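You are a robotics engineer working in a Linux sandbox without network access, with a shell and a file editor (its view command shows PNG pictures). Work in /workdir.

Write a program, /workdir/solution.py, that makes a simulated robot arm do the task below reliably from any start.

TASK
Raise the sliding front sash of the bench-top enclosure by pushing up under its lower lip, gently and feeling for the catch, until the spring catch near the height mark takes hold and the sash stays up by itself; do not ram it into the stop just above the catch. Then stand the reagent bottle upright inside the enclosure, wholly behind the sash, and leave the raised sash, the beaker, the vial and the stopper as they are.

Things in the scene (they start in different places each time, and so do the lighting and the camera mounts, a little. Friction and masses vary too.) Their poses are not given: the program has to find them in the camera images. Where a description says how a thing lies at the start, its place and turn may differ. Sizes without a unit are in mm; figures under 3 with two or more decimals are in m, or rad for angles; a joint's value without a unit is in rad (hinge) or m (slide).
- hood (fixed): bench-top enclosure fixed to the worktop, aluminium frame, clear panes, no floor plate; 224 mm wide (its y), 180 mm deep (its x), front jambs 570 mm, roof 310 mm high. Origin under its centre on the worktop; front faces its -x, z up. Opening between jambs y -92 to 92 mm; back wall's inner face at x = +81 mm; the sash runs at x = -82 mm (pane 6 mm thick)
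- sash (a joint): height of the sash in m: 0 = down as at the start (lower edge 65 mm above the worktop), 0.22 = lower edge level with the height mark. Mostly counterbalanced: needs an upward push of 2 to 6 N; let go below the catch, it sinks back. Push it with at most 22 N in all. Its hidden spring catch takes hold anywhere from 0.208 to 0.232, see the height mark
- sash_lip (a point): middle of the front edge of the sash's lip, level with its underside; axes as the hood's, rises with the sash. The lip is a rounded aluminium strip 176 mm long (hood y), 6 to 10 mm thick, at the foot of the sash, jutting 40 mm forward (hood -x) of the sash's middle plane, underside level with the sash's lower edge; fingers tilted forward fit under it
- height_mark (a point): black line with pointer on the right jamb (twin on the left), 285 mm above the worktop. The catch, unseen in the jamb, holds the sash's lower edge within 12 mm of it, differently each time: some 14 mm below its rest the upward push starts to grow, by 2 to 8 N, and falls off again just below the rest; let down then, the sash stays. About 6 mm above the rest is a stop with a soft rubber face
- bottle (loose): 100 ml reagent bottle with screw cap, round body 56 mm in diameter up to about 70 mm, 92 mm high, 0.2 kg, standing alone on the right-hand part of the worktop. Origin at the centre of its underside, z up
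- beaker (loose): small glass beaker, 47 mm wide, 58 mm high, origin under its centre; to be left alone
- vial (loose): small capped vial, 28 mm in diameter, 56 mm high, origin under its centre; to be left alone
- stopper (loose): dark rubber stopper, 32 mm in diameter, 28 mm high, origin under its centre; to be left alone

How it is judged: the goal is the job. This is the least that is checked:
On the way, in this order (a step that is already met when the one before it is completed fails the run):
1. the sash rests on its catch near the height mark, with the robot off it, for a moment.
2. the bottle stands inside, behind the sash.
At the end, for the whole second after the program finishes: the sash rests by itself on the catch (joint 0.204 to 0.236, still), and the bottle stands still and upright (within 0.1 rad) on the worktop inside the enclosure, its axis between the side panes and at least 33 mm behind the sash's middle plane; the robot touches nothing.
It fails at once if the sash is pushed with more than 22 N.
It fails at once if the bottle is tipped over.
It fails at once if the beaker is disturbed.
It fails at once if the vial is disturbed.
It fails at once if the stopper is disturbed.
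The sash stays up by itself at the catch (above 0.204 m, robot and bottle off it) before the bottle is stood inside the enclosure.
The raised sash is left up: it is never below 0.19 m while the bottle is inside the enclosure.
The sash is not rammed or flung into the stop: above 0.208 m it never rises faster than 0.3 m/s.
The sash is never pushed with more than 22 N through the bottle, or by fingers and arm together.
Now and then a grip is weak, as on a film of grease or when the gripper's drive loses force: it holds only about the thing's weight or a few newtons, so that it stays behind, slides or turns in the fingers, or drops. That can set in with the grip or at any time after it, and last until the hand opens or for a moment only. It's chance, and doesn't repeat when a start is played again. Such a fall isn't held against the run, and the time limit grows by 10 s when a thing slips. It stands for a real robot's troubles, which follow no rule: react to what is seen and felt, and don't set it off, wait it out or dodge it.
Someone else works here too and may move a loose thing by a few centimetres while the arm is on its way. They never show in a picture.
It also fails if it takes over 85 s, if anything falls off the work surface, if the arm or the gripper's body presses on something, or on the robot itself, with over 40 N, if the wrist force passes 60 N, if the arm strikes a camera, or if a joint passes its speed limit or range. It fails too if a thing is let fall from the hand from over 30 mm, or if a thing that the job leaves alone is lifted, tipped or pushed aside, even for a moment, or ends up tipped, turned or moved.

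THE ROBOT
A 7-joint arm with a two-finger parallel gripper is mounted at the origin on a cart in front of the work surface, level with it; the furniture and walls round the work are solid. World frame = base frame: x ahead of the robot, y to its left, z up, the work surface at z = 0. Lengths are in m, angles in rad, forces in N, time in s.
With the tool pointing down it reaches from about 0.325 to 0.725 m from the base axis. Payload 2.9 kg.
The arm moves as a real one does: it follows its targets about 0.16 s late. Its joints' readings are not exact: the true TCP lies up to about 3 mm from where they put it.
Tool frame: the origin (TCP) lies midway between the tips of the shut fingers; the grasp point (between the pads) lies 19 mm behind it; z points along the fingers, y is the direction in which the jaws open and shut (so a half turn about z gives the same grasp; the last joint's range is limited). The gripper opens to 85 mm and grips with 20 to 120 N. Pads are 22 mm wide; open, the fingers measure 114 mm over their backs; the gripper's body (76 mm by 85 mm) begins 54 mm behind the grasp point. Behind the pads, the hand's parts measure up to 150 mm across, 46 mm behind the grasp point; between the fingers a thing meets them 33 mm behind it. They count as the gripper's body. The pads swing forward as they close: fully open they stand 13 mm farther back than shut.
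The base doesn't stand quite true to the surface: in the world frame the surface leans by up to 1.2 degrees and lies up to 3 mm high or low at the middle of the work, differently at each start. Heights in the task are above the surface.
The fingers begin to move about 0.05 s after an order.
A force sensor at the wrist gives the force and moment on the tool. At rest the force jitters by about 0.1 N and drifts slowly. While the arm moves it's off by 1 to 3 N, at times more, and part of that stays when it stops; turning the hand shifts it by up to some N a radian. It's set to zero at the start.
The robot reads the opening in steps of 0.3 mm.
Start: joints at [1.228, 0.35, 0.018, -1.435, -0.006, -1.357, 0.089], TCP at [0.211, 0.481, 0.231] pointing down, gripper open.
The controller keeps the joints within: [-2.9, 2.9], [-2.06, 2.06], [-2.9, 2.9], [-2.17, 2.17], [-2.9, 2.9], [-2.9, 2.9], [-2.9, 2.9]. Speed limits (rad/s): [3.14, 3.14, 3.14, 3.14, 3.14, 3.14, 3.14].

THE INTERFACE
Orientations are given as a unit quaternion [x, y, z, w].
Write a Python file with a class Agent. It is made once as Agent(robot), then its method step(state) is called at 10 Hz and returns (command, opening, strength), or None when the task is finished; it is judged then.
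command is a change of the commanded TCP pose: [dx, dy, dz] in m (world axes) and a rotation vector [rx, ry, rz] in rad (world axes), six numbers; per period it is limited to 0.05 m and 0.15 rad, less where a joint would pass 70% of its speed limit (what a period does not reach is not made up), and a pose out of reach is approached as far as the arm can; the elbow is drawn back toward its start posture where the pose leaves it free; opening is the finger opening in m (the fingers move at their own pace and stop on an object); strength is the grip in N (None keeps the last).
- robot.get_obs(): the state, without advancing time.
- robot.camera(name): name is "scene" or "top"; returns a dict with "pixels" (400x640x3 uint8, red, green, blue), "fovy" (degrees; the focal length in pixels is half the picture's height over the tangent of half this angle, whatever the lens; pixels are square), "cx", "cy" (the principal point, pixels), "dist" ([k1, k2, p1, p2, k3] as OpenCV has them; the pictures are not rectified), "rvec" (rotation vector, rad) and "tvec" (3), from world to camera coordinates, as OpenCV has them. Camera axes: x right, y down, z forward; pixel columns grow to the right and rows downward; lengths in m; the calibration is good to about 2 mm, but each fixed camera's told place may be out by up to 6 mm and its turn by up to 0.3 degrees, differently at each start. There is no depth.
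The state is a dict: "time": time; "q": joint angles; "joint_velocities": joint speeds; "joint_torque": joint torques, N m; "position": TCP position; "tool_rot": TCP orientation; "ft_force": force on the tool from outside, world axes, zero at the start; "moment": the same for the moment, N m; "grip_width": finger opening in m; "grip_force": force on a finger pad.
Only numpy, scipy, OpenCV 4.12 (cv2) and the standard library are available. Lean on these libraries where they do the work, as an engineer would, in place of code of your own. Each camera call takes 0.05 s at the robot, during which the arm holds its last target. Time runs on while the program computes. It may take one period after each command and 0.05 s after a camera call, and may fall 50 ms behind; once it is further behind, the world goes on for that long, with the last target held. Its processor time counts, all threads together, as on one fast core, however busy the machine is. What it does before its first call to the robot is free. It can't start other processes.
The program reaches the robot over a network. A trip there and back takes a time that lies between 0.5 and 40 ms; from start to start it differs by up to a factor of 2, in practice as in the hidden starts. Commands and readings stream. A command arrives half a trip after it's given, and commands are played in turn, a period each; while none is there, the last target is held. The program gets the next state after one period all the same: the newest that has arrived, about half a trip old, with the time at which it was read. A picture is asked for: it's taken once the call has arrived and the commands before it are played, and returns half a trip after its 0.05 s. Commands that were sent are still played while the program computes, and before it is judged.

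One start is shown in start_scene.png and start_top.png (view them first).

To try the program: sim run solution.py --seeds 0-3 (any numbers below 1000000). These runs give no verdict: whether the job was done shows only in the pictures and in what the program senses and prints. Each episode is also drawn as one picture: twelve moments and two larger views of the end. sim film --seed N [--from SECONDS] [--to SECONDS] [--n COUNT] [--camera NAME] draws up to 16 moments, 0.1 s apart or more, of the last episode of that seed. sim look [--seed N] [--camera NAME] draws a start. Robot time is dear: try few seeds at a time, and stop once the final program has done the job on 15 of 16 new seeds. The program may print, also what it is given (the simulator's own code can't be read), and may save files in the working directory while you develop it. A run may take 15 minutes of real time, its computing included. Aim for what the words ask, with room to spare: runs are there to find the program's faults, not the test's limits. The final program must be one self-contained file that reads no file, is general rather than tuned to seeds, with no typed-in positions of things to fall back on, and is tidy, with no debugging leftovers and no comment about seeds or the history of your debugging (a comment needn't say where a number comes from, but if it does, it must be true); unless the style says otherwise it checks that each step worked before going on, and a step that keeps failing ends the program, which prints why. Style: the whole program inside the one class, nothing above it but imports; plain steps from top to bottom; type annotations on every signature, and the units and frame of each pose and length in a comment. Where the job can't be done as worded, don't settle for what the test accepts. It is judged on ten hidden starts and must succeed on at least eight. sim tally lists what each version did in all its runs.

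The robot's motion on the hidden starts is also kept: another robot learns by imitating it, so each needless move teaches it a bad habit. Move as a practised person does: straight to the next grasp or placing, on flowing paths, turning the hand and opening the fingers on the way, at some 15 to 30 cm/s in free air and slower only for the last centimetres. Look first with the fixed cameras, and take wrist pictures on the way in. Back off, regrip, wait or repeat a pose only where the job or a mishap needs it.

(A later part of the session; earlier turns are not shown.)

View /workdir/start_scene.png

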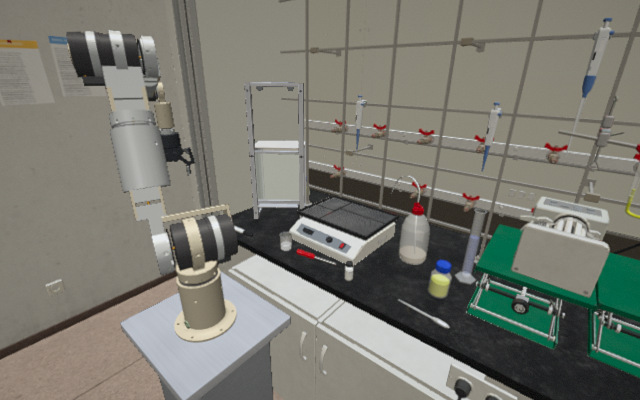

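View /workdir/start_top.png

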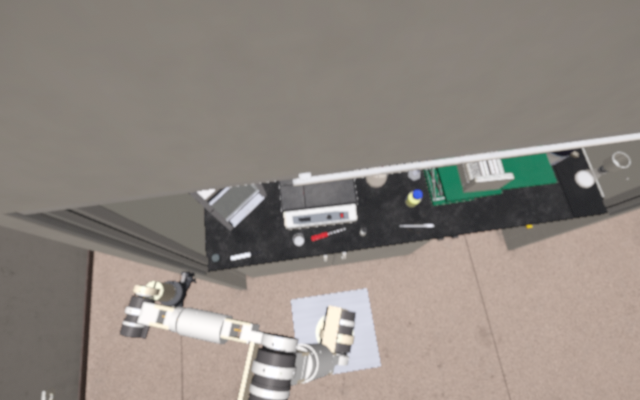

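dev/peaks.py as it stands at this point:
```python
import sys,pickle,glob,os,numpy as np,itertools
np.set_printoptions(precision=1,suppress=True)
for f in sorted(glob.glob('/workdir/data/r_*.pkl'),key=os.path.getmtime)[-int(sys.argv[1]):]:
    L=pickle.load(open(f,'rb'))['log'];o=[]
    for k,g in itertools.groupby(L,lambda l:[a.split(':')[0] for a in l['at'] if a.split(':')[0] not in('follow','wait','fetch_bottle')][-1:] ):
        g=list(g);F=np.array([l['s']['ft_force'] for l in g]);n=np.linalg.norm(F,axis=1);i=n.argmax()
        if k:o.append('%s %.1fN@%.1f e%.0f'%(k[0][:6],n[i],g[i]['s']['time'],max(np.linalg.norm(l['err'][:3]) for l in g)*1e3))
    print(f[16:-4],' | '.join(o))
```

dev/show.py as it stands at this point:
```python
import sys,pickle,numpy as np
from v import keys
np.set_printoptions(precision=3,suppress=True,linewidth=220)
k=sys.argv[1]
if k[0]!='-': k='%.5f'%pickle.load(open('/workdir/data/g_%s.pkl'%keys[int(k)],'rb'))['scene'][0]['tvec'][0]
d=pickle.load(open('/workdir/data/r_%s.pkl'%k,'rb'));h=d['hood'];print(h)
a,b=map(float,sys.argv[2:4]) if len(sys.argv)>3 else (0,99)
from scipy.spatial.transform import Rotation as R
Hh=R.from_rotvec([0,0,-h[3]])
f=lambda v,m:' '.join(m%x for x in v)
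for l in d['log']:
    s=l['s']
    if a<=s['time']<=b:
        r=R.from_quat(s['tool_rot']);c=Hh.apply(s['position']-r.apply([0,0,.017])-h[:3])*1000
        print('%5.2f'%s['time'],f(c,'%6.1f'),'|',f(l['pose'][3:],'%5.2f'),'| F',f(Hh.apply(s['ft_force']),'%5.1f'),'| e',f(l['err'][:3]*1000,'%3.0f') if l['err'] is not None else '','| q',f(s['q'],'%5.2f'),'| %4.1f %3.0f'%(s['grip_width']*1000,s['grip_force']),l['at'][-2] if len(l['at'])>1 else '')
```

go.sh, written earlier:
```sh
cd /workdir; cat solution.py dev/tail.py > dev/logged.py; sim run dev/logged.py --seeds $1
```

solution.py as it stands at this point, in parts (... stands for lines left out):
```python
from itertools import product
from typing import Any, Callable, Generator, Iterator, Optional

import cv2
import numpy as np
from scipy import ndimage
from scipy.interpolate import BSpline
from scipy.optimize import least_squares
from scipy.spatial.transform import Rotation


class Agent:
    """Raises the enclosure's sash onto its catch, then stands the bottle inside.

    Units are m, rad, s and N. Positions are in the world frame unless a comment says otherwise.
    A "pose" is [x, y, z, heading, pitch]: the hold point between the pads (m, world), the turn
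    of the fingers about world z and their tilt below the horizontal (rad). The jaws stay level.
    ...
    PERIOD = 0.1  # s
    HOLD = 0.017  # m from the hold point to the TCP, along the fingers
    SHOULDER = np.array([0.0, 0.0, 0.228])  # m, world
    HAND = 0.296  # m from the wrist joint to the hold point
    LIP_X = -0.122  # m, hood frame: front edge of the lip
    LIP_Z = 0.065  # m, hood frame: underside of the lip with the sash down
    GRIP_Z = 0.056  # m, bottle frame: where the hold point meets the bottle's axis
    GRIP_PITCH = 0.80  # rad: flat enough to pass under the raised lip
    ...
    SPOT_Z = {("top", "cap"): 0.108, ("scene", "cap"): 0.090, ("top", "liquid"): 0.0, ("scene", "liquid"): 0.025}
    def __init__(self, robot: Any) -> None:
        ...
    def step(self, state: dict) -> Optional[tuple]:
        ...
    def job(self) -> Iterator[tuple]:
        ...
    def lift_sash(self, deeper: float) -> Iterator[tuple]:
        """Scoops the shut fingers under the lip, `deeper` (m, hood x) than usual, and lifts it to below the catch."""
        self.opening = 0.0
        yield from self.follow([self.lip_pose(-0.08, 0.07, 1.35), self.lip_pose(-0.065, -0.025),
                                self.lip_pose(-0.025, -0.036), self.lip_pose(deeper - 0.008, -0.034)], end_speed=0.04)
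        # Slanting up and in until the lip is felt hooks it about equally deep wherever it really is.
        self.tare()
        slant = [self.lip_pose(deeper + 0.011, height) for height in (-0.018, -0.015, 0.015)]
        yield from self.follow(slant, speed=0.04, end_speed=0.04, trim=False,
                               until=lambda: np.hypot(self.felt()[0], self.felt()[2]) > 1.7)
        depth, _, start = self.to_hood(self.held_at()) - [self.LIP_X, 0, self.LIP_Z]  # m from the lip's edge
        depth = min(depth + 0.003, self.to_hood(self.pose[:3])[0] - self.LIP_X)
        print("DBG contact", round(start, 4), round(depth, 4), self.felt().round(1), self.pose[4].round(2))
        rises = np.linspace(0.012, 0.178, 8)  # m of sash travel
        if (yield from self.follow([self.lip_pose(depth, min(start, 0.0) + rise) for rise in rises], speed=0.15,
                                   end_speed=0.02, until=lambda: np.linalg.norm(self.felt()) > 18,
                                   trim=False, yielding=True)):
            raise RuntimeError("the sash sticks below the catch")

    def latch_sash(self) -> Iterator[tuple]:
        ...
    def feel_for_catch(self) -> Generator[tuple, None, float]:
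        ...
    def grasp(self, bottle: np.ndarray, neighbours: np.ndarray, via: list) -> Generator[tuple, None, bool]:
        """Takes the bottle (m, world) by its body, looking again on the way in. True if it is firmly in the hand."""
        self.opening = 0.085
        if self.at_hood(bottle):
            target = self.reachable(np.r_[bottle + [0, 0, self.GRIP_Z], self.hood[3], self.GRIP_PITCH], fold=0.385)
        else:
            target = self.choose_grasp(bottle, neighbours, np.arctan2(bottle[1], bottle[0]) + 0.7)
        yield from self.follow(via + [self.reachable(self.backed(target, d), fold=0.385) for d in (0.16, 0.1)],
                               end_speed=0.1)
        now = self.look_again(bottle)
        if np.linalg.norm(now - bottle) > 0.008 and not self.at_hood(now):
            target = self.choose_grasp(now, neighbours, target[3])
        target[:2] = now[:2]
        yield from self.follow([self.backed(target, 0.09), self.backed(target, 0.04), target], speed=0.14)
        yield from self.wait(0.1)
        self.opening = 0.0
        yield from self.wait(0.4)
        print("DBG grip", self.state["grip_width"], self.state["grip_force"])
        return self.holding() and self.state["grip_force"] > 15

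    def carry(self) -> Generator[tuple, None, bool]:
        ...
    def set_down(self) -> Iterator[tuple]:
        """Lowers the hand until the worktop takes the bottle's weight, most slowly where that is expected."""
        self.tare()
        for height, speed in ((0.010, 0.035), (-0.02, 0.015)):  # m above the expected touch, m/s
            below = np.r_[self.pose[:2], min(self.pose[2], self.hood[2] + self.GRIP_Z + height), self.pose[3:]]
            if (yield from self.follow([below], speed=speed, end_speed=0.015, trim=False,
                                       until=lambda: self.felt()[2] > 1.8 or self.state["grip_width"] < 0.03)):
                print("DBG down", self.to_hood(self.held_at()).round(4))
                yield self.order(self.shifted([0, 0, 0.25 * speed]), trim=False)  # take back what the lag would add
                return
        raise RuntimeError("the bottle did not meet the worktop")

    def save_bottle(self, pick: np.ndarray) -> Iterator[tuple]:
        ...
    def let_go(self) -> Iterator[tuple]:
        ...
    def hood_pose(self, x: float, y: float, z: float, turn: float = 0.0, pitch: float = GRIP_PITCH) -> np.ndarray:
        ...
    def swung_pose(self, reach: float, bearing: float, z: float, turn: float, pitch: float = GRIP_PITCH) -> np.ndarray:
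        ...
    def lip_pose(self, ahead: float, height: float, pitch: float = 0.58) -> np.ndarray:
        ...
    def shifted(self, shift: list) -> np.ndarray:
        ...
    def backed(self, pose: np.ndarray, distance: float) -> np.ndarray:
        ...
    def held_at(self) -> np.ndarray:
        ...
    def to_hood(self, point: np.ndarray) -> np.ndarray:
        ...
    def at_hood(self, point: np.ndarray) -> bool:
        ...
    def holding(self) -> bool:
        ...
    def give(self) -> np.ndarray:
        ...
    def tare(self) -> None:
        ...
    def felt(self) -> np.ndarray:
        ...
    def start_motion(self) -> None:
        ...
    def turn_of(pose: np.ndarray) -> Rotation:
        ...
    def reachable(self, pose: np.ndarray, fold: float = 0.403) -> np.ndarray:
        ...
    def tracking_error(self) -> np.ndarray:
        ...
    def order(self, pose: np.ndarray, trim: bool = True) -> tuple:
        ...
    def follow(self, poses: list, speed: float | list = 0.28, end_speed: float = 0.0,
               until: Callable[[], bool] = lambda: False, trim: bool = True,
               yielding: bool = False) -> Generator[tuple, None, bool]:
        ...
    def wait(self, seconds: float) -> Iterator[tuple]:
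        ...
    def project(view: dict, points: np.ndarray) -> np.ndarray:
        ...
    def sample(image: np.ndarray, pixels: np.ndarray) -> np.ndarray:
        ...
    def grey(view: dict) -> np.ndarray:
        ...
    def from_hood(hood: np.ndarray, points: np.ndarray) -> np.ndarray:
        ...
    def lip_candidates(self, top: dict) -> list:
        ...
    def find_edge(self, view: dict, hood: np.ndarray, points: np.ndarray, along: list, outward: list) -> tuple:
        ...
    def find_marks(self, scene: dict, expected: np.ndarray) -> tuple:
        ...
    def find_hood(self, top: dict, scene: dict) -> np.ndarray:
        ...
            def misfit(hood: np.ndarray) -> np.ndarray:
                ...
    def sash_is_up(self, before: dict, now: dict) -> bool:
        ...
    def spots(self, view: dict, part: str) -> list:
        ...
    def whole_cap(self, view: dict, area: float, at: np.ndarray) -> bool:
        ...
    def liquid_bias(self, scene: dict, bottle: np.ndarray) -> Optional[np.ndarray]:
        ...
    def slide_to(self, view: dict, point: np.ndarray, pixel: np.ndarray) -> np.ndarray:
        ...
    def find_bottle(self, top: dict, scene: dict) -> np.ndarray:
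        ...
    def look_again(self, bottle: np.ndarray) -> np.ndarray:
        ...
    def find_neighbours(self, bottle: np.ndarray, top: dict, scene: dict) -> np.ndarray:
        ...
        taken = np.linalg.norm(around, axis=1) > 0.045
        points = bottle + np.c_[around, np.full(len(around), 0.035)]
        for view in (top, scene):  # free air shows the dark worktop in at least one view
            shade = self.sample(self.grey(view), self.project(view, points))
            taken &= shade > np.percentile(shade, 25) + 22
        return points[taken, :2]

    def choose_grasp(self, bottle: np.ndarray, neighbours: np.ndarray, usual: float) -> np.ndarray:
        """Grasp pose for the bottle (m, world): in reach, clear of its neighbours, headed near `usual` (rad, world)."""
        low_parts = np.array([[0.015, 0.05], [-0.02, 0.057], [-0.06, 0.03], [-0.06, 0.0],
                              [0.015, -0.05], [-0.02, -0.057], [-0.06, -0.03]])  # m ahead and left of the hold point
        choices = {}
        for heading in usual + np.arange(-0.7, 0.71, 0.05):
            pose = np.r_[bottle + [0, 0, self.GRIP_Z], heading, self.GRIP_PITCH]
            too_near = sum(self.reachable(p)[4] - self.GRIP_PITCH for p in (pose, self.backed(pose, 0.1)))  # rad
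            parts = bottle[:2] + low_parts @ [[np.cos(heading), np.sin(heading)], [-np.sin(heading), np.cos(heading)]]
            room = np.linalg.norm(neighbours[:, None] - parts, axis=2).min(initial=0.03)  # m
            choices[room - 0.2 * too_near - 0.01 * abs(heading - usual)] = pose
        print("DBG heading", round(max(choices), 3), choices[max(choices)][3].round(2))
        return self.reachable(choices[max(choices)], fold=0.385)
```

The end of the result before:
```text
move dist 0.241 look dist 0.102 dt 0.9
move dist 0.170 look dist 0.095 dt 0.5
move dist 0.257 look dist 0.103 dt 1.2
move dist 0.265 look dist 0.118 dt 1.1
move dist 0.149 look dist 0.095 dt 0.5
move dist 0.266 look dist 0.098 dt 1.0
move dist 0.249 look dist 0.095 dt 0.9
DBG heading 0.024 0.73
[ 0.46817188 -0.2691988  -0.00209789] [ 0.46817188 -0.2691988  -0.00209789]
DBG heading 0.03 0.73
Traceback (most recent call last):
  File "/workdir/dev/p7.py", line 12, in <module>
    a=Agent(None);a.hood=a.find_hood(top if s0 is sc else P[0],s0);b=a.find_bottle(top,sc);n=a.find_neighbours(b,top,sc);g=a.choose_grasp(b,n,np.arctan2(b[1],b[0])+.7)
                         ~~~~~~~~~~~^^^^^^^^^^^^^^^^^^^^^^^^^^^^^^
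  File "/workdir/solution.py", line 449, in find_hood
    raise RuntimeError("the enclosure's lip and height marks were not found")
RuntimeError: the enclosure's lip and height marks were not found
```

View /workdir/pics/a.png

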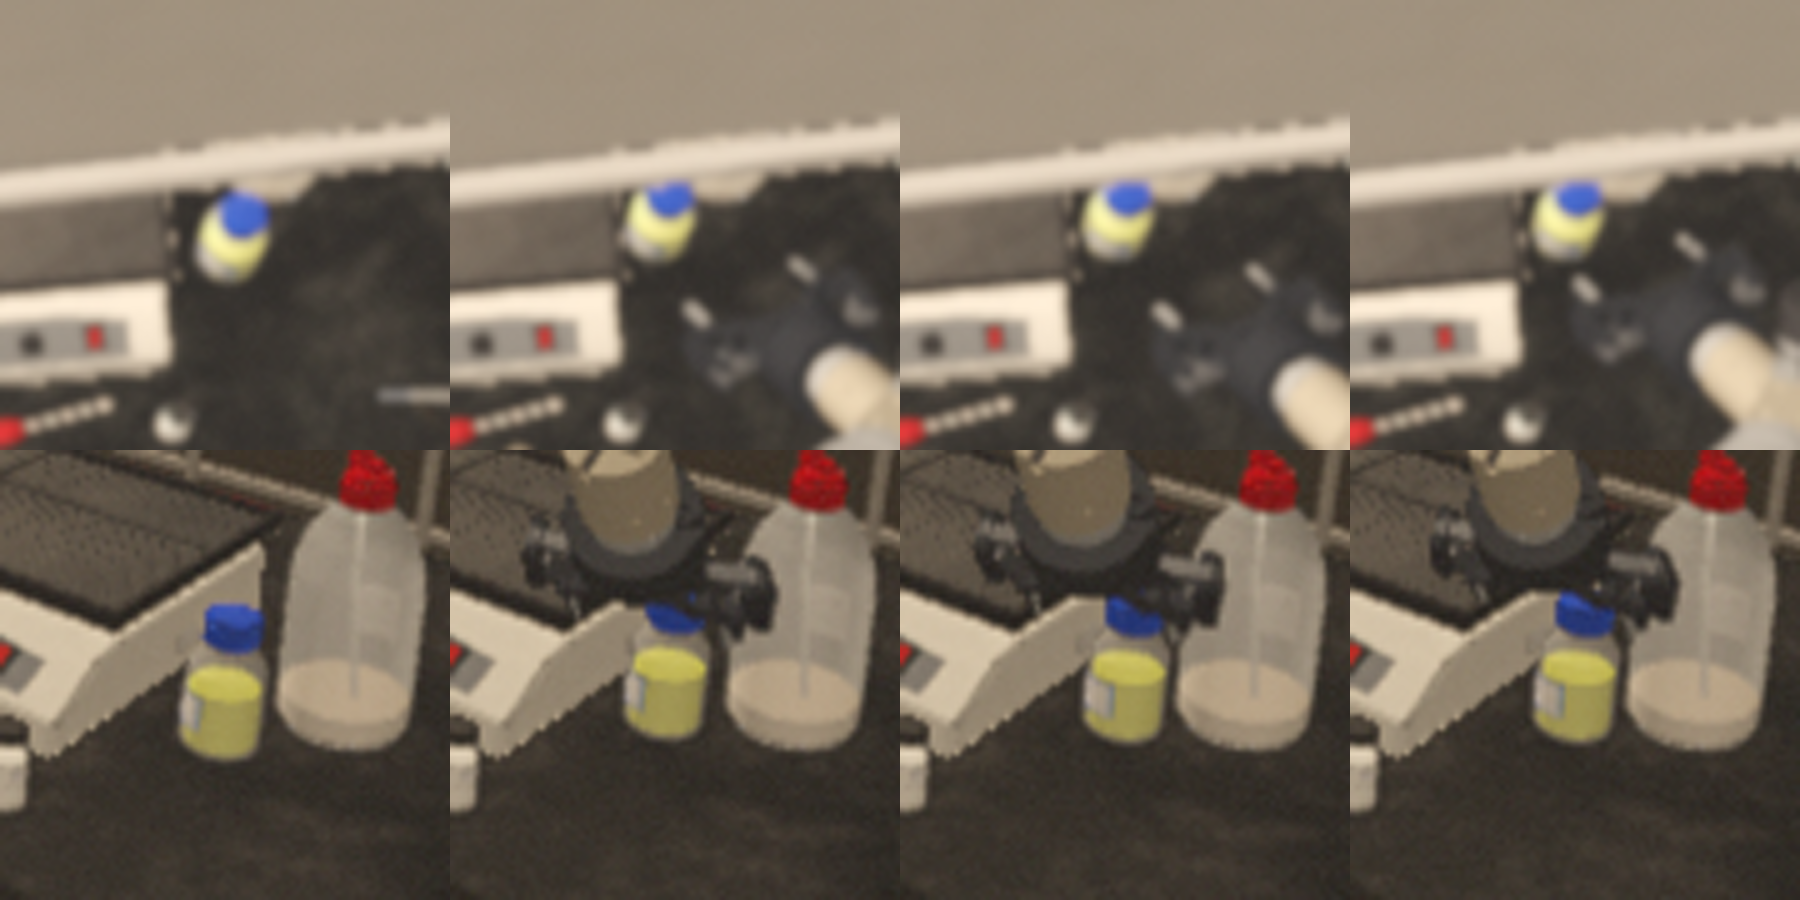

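```bash
cd /workdir/dev; sed -i "s/^S=.*/S=[(d['top'][0],d['scene'][0],d['scene'][0]) for d in map(load,(2,9,12,14,15,13,1))]/" p7.py; python3 p7.py | tail -11
```

View /workdir/pics/a.png

```text
DBG heading 0.024 0.73
DBG heading 0.027 0.41
DBG heading 0.028 0.34
DBG heading 0.023 0.79
DBG heading 0.026 0.55
DBG heading 0.029 0.2
DBG heading 0.029 0.07
DBG heading 0.003 0.28
DBG again scene [0.0215 0.0165 0.    ] 210
[ 0.53394347 -0.24062073  0.00867393] [ 0.55540868 -0.22410031  0.00867393]
DBG heading 0.002 0.28
```

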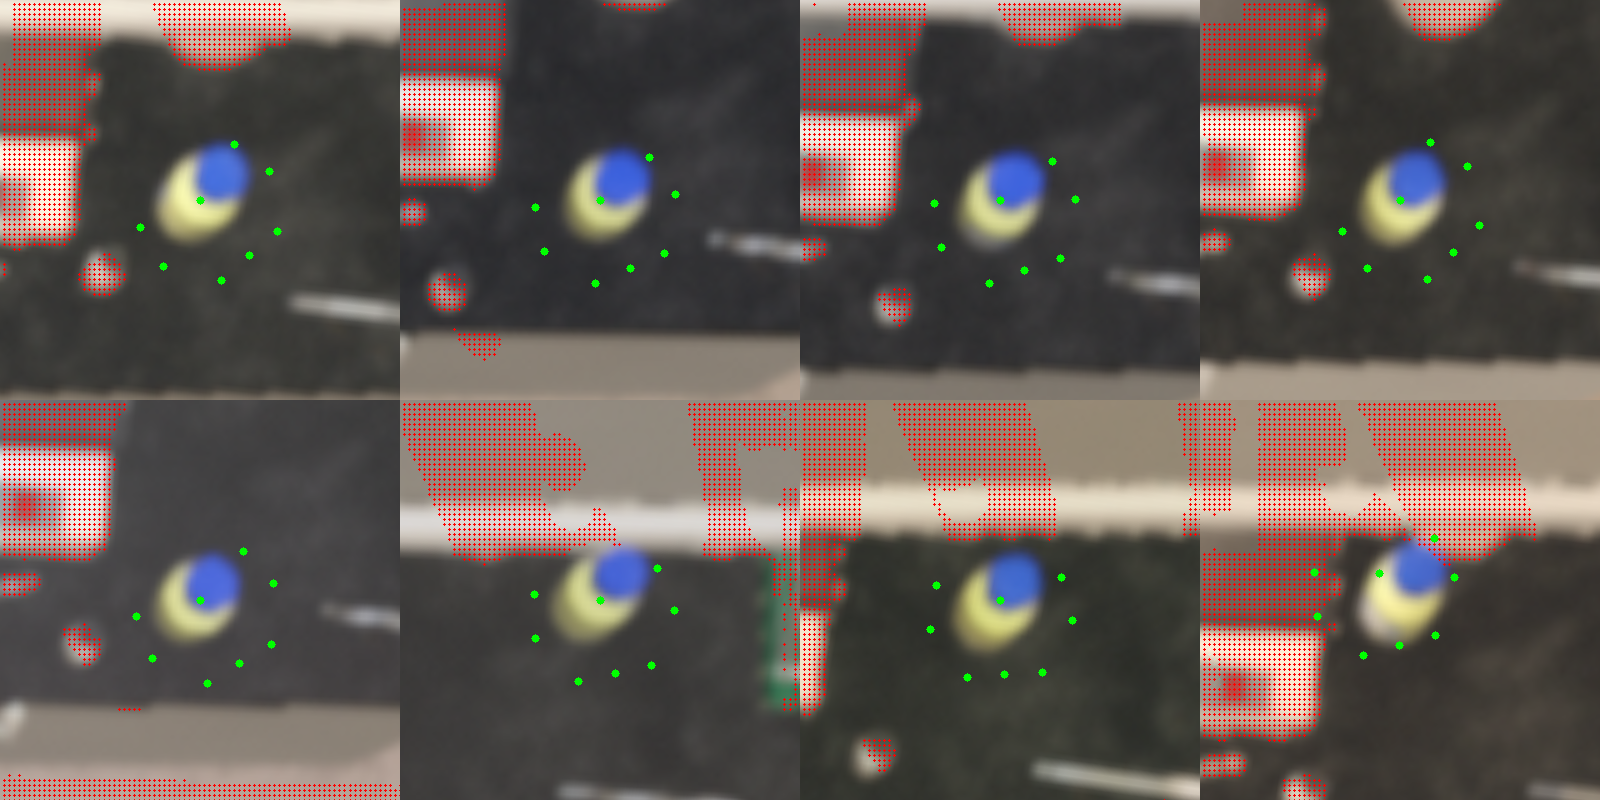

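```bash
cd /workdir; python3 - <<'E'
s=open('solution.py').read()
a=s.index("    def choose_grasp(")
s=s[:a]+'''    def choose_grasp(self, bottle: np.ndarray, neighbours: np.ndarray, usual: float) -> np.ndarray:
        """Grasp pose for the bottle (m, world): in reach, clear of its neighbours, headed near `usual` (rad, world).

        Also sets the opening: a little less than full where room is short.
        """
        low_parts = np.array([[0.015, 0.05], [-0.02, 0.057], [-0.06, 0.03], [-0.06, 0.0],
                              [0.015, -0.05], [-0.02, -0.057], [-0.06, -0.03]])  # m ahead and left of the hold point
        choices = {}
        for heading in usual + np.arange(-0.7, 0.71, 0.05):
            pose = np.r_[bottle + [0, 0, self.GRIP_Z], heading, self.GRIP_PITCH]
            too_near = sum(self.reachable(p)[4] - self.GRIP_PITCH for p in (pose, self.backed(pose, 0.1)))  # rad
            parts = bottle[:2] + low_parts @ [[np.cos(heading), np.sin(heading)], [-np.sin(heading), np.cos(heading)]]
            gaps = np.append(np.linalg.norm(neighbours[:, None] - parts, axis=2), 0.02)  # m; more room is no better
            room = -0.005 * logsumexp(-gaps / 0.005)  # m: a soft minimum, lower the deeper the overlap
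            choices[room - 0.2 * too_near - 0.007 * abs(heading - usual)] = pose, room
        pose, room = choices[max(choices)]
        print("DBG heading", round(room, 3), pose[3].round(2))
        self.opening = 0.085 if room > 0 else 0.078
        return self.reachable(pose, fold=0.385)
'''
s=s.replace("from scipy.spatial.transform import Rotation\n","from scipy.spatial.transform import Rotation\nfrom scipy.special import logsumexp\n")
s=s.replace("for d in (0.16, 0.1)]","for d in (0.16, 0.09)]")
s=s.replace('''        yield from self.follow([self.backed(target, 0.09), self.backed(target, 0.04), target], speed=0.14)
''','''        self.tare()
        yield from self.follow([self.backed(target, 0.08), self.backed(target, 0.04), target], speed=[0.14, 0.12, 0.08],
                               until=lambda: np.linalg.norm(self.felt()) > 10)
''')
open('solution.py','w').write(s)
E
cd dev;  python3 p7.py | tail -11; cd ..; (sh dev/go.sh 19;  sh dev/go.sh 23-29) | grep -v -e drawn -e printed -e release  | sed 's/(forces.*limit)//; s/DBG catch \(.\).*\(.\{66\}\)$/catch \1 \2/'; python3 dev/peaks.py 8
```

```text
DBG heading 0.016 0.73
DBG heading 0.019 0.41
DBG heading 0.019 0.69
DBG heading 0.014 0.79
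DBG heading 0.018 0.55
DBG heading 0.016 0.3
DBG heading 0.017 0.07
DBG heading -0.012 0.28
DBG again scene [0.0215 0.0165 0.    ] 210
[ 0.53394347 -0.24062073  0.00867393] [ 0.55540868 -0.22410031  0.00867393]
DBG heading -0.016 0.28
seed 19: ran (22.96 s)
  peaks : {'wrist_N': 13.76, 'joint_speed': 0.43}
    DBG contact -0.0133 0.011 [-2.1  0.6 -1.6] 0.58
    catch 2 7.8 11.2 12.2 13.1 13.6 12.5 4.8 3.7 4.7 [-0.1172  0.0193  0.2845]
    DBG bottle [ 0.495 -0.256 -0.005]
    DBG heading 0.017 0.22
    DBG again top [0. 0. 0.] 83
    DBG grip 0.05346 63.137941037202836
    DBG down [-0.0195 -0.0004  0.0634]
    DBG end [-0.016  0.009  0.   ]
    Done: the sash is on its catch and the bottle stands behind it.
    KEY -0.29635
1 run
seed 23: ran (22.59 s, 0.07 s of it while the program computed)
  peaks : {'wrist_N': 15.21, 'joint_speed': 0.57}; upsets: ['bottle was moved 27 mm at 10.7 s']
    DBG contact -0.0186 0.011 [-0.9 -0.1 -4. ] 0.65
    catch 2 0.3 13.4 13.6 13.9 13.3 11.7 5.6 4.4 5.1 [-0.1134  0.0264  0.2623]
    DBG bottle [ 0.534 -0.241  0.009]
    DBG heading -0.012 0.28
    DBG again scene [0.0208 0.0163 0.    ] 209
    DBG heading -0.016 0.28
    DBG grip 0.051678 64.63551274035126
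    DBG down [-0.022  -0.0036  0.0555]
    DBG end [-0.013  0.002  0.   ]
    Done: the sash is on its catch and the bottle stands behind it.
    KEY -0.30111
seed 24: ran (23.35 s, 0.09 s of it while the program computed)
  peaks : {'wrist_N': 13.1, 'joint_speed': 0.42}; upsets: ['bottle was moved 35 mm at 11.5 s']
    DBG contact -0.021 0.0082 [-3.1  0.4 -0.7] 1.0
    catch 2 7.0 10.4 10.8 11.6 12.6 10.0 3.3 2.8 2.1 [-0.1179  0.0188  0.2795]
    DBG bottle [ 0.45  -0.347 -0.003]
    DBG heading -0.006 0.34
    DBG again top [-0.0307 -0.0138  0.    ] 84
    DBG heading 0.006 0.34
    DBG grip 0.054054000000000005 61.21471144896077
    DBG down [-0.0216 -0.0028  0.0612]
    DBG end [-0.017 -0.005  0.   ]
    Done: the sash is on its catch and the bottle stands behind it.
    KEY -0.30122
seed 25: ran (24.35 s, 0.09 s of it while the program computed)
  peaks : {'wrist_N': 13.33, 'joint_speed': 0.38}
    DBG contact -0.0106 0.011 [-1.4  0.6 -3.9] 0.89
    catch 2 7.1 10.1 12.0 12.9 13.0 10.8 7.2 4.3 3.1 [-0.1112  0.0216  0.2931]
    DBG bottle [ 0.494 -0.335 -0.001]
    DBG heading 0.02 0.1
    DBG again top [ 0.0001 -0.0003  0.    ] 81
    DBG grip 0.053163 63.43458527466282
    DBG down [-0.0225 -0.0058  0.0526]
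    DBG end [-0.032 -0.015  0.   ]
    Done: the sash is on its catch and the bottle stands behind it.
    KEY -0.30109
seed 26: ran (23.73 s, 0.07 s of it while the program computed)
  peaks : {'wrist_N': 14.72, 'joint_speed': 0.37}
    DBG contact -0.0185 0.011 [-0.5 -0.  -2.4] 0.91
    catch 2 9.3 12.6 13.0 12.8 13.2 11.4 8.5 3.7 3.8 [-0.1139  0.0212  0.2783]
    DBG bottle [ 0.507 -0.364  0.003]
    DBG heading 0.02 0.08
    DBG again top [-0.0001  0.0002  0.    ] 86
    DBG grip 0.052866 62.55009349901229
    DBG down [-0.0212 -0.002   0.0584]
    DBG end [-0.022  0.001  0.   ]
    Done: the sash is on its catch and the bottle stands behind it.
    KEY -0.28662
seed 27: ran (22.23 s, 0.07 s of it while the program computed)
  peaks : {'wrist_N': 12.28, 'joint_speed': 0.37}; upsets: ['bottle was moved 32 mm at 10.7 s']
    DBG contact -0.0186 0.0107 [-2.1  0.5 -4.5] 0.78
    catch 2 7.4 10.6 11.6 12.2 12.9 11.4 6.0 4.2 4.9 [-0.1136  0.021   0.2588]
    DBG bottle [ 0.55  -0.374  0.002]
    DBG heading 0.014 0.3
    DBG again top [-0.0206  0.0179  0.    ] 82
    DBG heading 0.019 0.3
    DBG grip 0.052866 61.57459768932313
    DBG down [-0.021   0.      0.0627]
    DBG end [-0.014  0.005  0.   ]
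    Done: the sash is on its catch and the bottle stands behind it.
    KEY -0.30173
seed 28: ran (23.99 s, 0.12 s of it while the program computed)
  peaks : {'wrist_N': 13.02, 'joint_speed': 0.43}
    DBG contact -0.012 0.011 [ 0.  -1.  -3.3] 0.58
    catch 2  7.2 10.3 11.1 12.0 9.7 11.8 3.8 3.6 3.5 [-0.1147  0.0225  0.2858]
    DBG bottle [ 0.558 -0.385 -0.   ]
    DBG heading 0.009 0.3
    DBG again top [0. 0. 0.] 83
    DBG grip 0.05346 63.310606844045196
    DBG down [-0.0201  0.0004  0.0588]
    DBG end [-0.017  0.01   0.   ]
    Done: the sash is on its catch and the bottle stands behind it.
    KEY -0.28818
seed 29: ran (23.76 s, 0.09 s of it while the program computed)
  peaks : {'wrist_N': 13.86, 'joint_speed': 0.37}
    DBG contact -0.0178 0.0103 [-2.5  0.4 -4.1] 0.86
    catch 2 6.5 9.5 11.7 12.5 13.0 10.8 10.8 2.8 2.7 [-0.1143  0.0248  0.2678]
    DBG bottle [ 0.428 -0.349  0.008]
    DBG heading -0.009 0.07
    DBG again top [-0.0003 -0.0003  0.    ] 84
    DBG grip 0.053163 62.32357568194857
    DBG down [-0.0208 -0.0034  0.0474]
    DBG end [-0.031 -0.013  0.   ]
    Done: the sash is on its catch and the bottle stands behind it.
    KEY -0.31022
7 run
-0.29635 lift_s 9.1N@4.3 e5 | feel_f 14.3N@7.9 e3 | latch_ 6.9N@8.4 e4 | grasp 1.8N@14.0 e6 | carry 7.9N@14.1 e5 | set_do 3.0N@19.2 e6 | let_go 6.9N@20.1 e4
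-0.30109 lift_s 5.6N@5.5 e8 | feel_f 13.1N@8.6 e3 | latch_ 6.9N@9.1 e6 | grasp 4.0N@14.7 e5 | carry 10.9N@14.8 e7 | set_do 3.1N@21.4 e9 | let_go 5.1N@21.4 e11
-0.30111 lift_s 8.5N@4.4 e5 | feel_f 14.0N@7.3 e5 | latch_ 7.3N@7.8 e6 | grasp 17.9N@12.9 e13 | carry 11.9N@13.5 e8 | set_do 2.3N@18.2 e7 | let_go 4.8N@19.7 e6
-0.28662 lift_s 8.1N@4.5 e6 | feel_f 14.8N@8.5 e5 | latch_ 9.6N@8.7 e6 | grasp 2.1N@14.2 e6 | carry 11.3N@14.3 e7 | set_do 2.3N@19.7 e11 | let_go 5.5N@20.8 e10
-0.30122 lift_s 6.7N@4.0 e6 | feel_f 13.6N@7.8 e2 | latch_ 8.2N@8.3 e6 | grasp 9.9N@13.9 e6 | carry 8.5N@14.1 e6 | set_do 5.5N@20.4 e4 | let_go 8.2N@20.4 e11
-0.30173 lift_s 8.2N@4.3 e5 | feel_f 12.4N@6.9 e3 | latch_ 5.9N@7.4 e6 | grasp 5.5N@13.1 e8 | carry 8.9N@13.3 e6 | set_do 3.6N@19.2 e8 | let_go 6.2N@19.3 e5
-0.28818 lift_s 7.8N@4.9 e6 | feel_f 12.9N@7.9 e4 | latch_ 4.9N@8.3 e3 | grasp 4.2N@14.3 e6 | carry 8.2N@14.4 e7 | set_do 3.3N@20.0 e5 | let_go 5.9N@21.1 e4
-0.31022 lift_s 7.0N@4.0 e5 | feel_f 13.0N@7.2 e5 | latch_ 8.1N@7.7 e7 | grasp 12.3N@13.3 e6 | carry 14.3N@13.4 e7 | set_do 5.1N@20.8 e6 | let_go 10.6N@20.9 e5
```

```bash
cd /workdir/dev; python3 - <<'E'
import pickle,glob,numpy as np
for f in glob.glob('../data/r_*.pkl'):
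    L=[l for l in pickle.load(open(f,'rb'))['log'] if any(a.startswith(('carry','set_down')) for a in l['at'])]
    if L:
        g=np.array([l['s']['grip_force'] for l in L]);w=np.array([l['s']['grip_width'] for l in L])*1e3
        print(f[10:-4],'%.0f-%.0f'%(g.min(),g.max()),'%.1f-%.1f'%(w.min(),w.max()),end=' | ')
E
echo; python3 show.py -0.31022 12.4 13.8 | cut -c1-80,122-150;python3 show.py -0.30111 12.4 14 | cut -c1-80,122-150; sim tally | tail -20
```

```text
-0.28818 63-63 53.5-53.5 | -0.29879 61-63 54.4-54.4 | -0.28864 61-64 52.9-52.9 | -0.29427 22-63 52.6-54.1 | -0.31022 62-64 53.2-53.2 | -0.30523 63-65 53.2-53.2 | -0.30111 63-65 51.7-51.7 | -0.30109 63-64 53.2-53.2 | -0.29946 63-64 53.2-53.2 | -0.29160 63-63 53.2-53.2 | -0.29515 63-64 53.2-53.2 | -0.29635 63-63 53.5-53.5 | -0.28662 62-63 52.9-52.9 | -0.29039 62-63 52.9-52.9 | -0.30594 62-64 53.2-53.2 | -0.30362 60-63 53.5-53.5 | -0.29824 63-64 52.9-52.9 | -0.30147 61-63 53.8-53.8 | -0.30851 63-64 52.9-52.9 | -0.30388 63-64 52.9-52.9 | -0.30122 61-63 53.8-54.1 | -0.29541 61-63 52.9-53.2 | -0.28606 61-66 52.9-53.2 | -0.30173 62-63 52.9-52.9 | -0.29761 61-63 52.6-52.6 | -0.30128 62-63 53.2-53.2 | 
[0.569 0.34  0.004 0.443]
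12.45 -460.2 -547.4  103.1 |  0.07  0.80 | F   0.1  -0.9   1.1 | e  -1   0  -2 |.03 | 78.1   0 grasp:158
12.55 -452.5 -550.8   94.4 |  0.07  0.80 | F  -0.3   0.0   0.8 | e  -1   0  -2 |.04 | 78.1   0 grasp:158
12.65 -445.2 -553.9   86.1 |  0.07  0.80 | F   0.2  -1.0   0.7 | e  -1   1  -2 |.05 | 78.1   0 grasp:158
12.75 -438.5 -556.6   78.5 |  0.07  0.80 | F   0.3  -0.6   0.7 | e  -1   1  -2 |.06 | 78.1   0 grasp:158
12.85 -432.4 -559.0   71.5 |  0.07  0.80 | F   0.7  -0.6   0.5 | e  -1   1  -2 |.06 | 78.1   0 grasp:158
12.95 -427.5 -560.8   65.9 |  0.07  0.80 | F   0.4  -0.4   0.8 | e  -1   1  -1 |.07 | 78.1   0 grasp:160
13.05 -424.6 -561.9   62.6 |  0.07  0.80 | F   0.2  -0.4   0.6 | e  -1   0  -1 |.07 | 78.1   0 grasp:162
13.15 -423.2 -563.1   61.8 |  0.07  0.80 | F   0.1  -0.6   1.0 | e  -1   1  -2 |.07 | 72.2   0 grasp:162
13.25 -422.3 -564.2   61.4 |  0.07  0.80 | F   0.3  -0.7   1.0 | e  -2   2  -2 |.07 | 58.2   0 grasp:162
13.35 -422.0 -564.7   61.6 |  0.07  0.80 | F  -3.1   1.2  11.8 | e  -3   2  -2 |.07 | 53.2  62 grasp:162
13.45 -421.8 -564.9   61.6 |  0.07  0.80 | F  -3.8   2.4  13.5 | e  -3   2  -2 |.07 | 53.2  62 carry:182
13.55 -421.9 -565.2   61.7 |  0.07  0.80 | F  -2.8   1.9   8.8 | e  -3   2  -2 |.05 | 53.2  62 carry:182
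13.65 -422.5 -564.7   61.9 |  0.07  0.80 | F   0.2  -0.9  -2.4 | e  -2   2   0 |.05 | 53.2  63 carry:182
13.75 -422.8 -563.2   66.3 |  0.07  0.80 | F   1.4  -1.2  -3.3 | e  -1   1   0 |.04 | 53.2  63 carry:182
[0.605 0.347 0.006 0.395]
12.49 -299.9 -503.5   95.1 |  0.28  0.80 | F   0.2  -0.1   0.6 | e   0  -1  -1 |.90 | 78.1   0 grasp:158
12.59 -290.4 -504.0   86.6 |  0.28  0.80 | F   0.0  -0.2   0.3 | e  -0  -2  -2 |.90 | 78.1   0 grasp:158
12.69 -282.6 -505.2   78.5 |  0.28  0.80 | F  -0.2  -0.6   0.2 | e  -1  -1  -2 |.91 | 78.1   0 grasp:158
12.79 -280.1 -509.1   72.3 |  0.28  0.80 | F  -4.3   0.1   9.4 | e  -0   2   0 |.91 | 78.1   3 grasp:158
12.89 -277.8 -515.3   66.1 |  0.28  0.80 | F -12.0  -4.5  12.5 | e   1   9   0 |.92 | 78.1   7 grasp:160
12.99 -275.5 -518.2   62.7 |  0.28  0.80 | F  -7.9  -8.7   5.8 | e   3  12  -2 |.92 | 78.1   2 grasp:162
13.09 -273.3 -518.0   60.9 |  0.28  0.80 | F  -4.1  -5.9   0.7 | e   3  12  -2 |.92 | 72.2   0 grasp:162
13.19 -267.8 -514.0   60.9 |  0.28  0.80 | F  -1.5  -0.8   0.9 | e  -1   6  -2 |.93 | 57.9   0 grasp:162
13.29 -264.1 -512.5   61.5 |  0.28  0.80 | F  -1.4  -2.0   6.0 | e  -4   3  -3 |.93 | 51.7  64 grasp:162
13.39 -263.9 -512.6   61.5 |  0.28  0.80 | F  -4.2  -0.0  10.9 | e  -4   3  -3 |.93 | 51.7  65 carry:182
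13.49 -263.8 -512.8   61.5 |  0.28  0.80 | F  -3.6  -0.2  11.3 | e  -4   3  -3 |.93 | 51.7  65 carry:182
13.59 -264.5 -512.4   61.6 |  0.28  0.80 | F   0.4  -3.5   0.6 | e  -3   3  -0 |.92 | 51.7  63 carry:182
13.69 -267.3 -511.1   63.7 |  0.28  0.80 | F  -1.0  -0.9  -3.4 | e  -0   3   0 |.89 | 51.7  64 carry:182
13.79 -266.8 -509.0   73.7 |  0.28  0.80 | F  -1.1  -0.8  -1.5 | e  -0   1   1 |.86 | 51.7  64 carry:182
13.89 -264.4 -503.7   88.0 |  0.28  0.80 | F  -0.7   0.4  -1.8 | e  -1  -5   1 |.82 | 51.7  64 carry:182
13.99 -265.1 -499.5  106.7 |  0.28  0.80 | F   0.8  -0.4  -1.1 | e  -2  -7   1 |.77 | 51.7  64 carry:182
version 1, dev/grab.py: 4 runs, on seeds 0-3; peak wrist force 1 N, highest fall 0 mm, largest shift of a thing to be left alone 0 mm
version 2, dev/cal.py: 1 runs, on seeds 0; peak wrist force 2 N, highest fall 0 mm, largest shift of a thing to be left alone 0 mm
version 3, dev/grab.py: 12 runs, on seeds 4-15; peak wrist force 1 N, highest fall 0 mm, largest shift of a thing to be left alone 0 mm
version 4, dev/logged.py: 1 runs, on seeds 11; peak wrist force 26 N, highest fall 0 mm, largest shift of a thing to be left alone 0 mm
version 5, dev/logged.py: 1 runs, on seeds 0; peak wrist force 18 N, highest fall 0 mm, largest shift of a thing to be left alone 0 mm
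version 6, dev/logged.py: 4 runs, on seeds 11,13-15; peak wrist force 22 N, highest fall 0 mm, largest shift of a thing to be left alone 0 mm
version 7, dev/logged.py: 8 runs, on seeds 0-7; peak wrist force 68 N, highest fall 0 mm, largest shift of a thing to be left alone 0 mm
version 8, dev/logged.py: 1 runs, on seeds 6; peak wrist force 14 N, highest fall 0 mm, largest shift of a thing to be left alone 0 mm
version 9, dev/logged.py: 8 runs, on seeds 16-23; peak wrist force 17 N, highest fall 0 mm, largest shift of a thing to be left alone 0 mm
version 10, dev/logged.py: 8 runs, on seeds 19,23-29; peak wrist force 15 N, highest fall 0 mm, largest shift of a thing to be left alone 0 mm
The program as it stands hasn't run.
```

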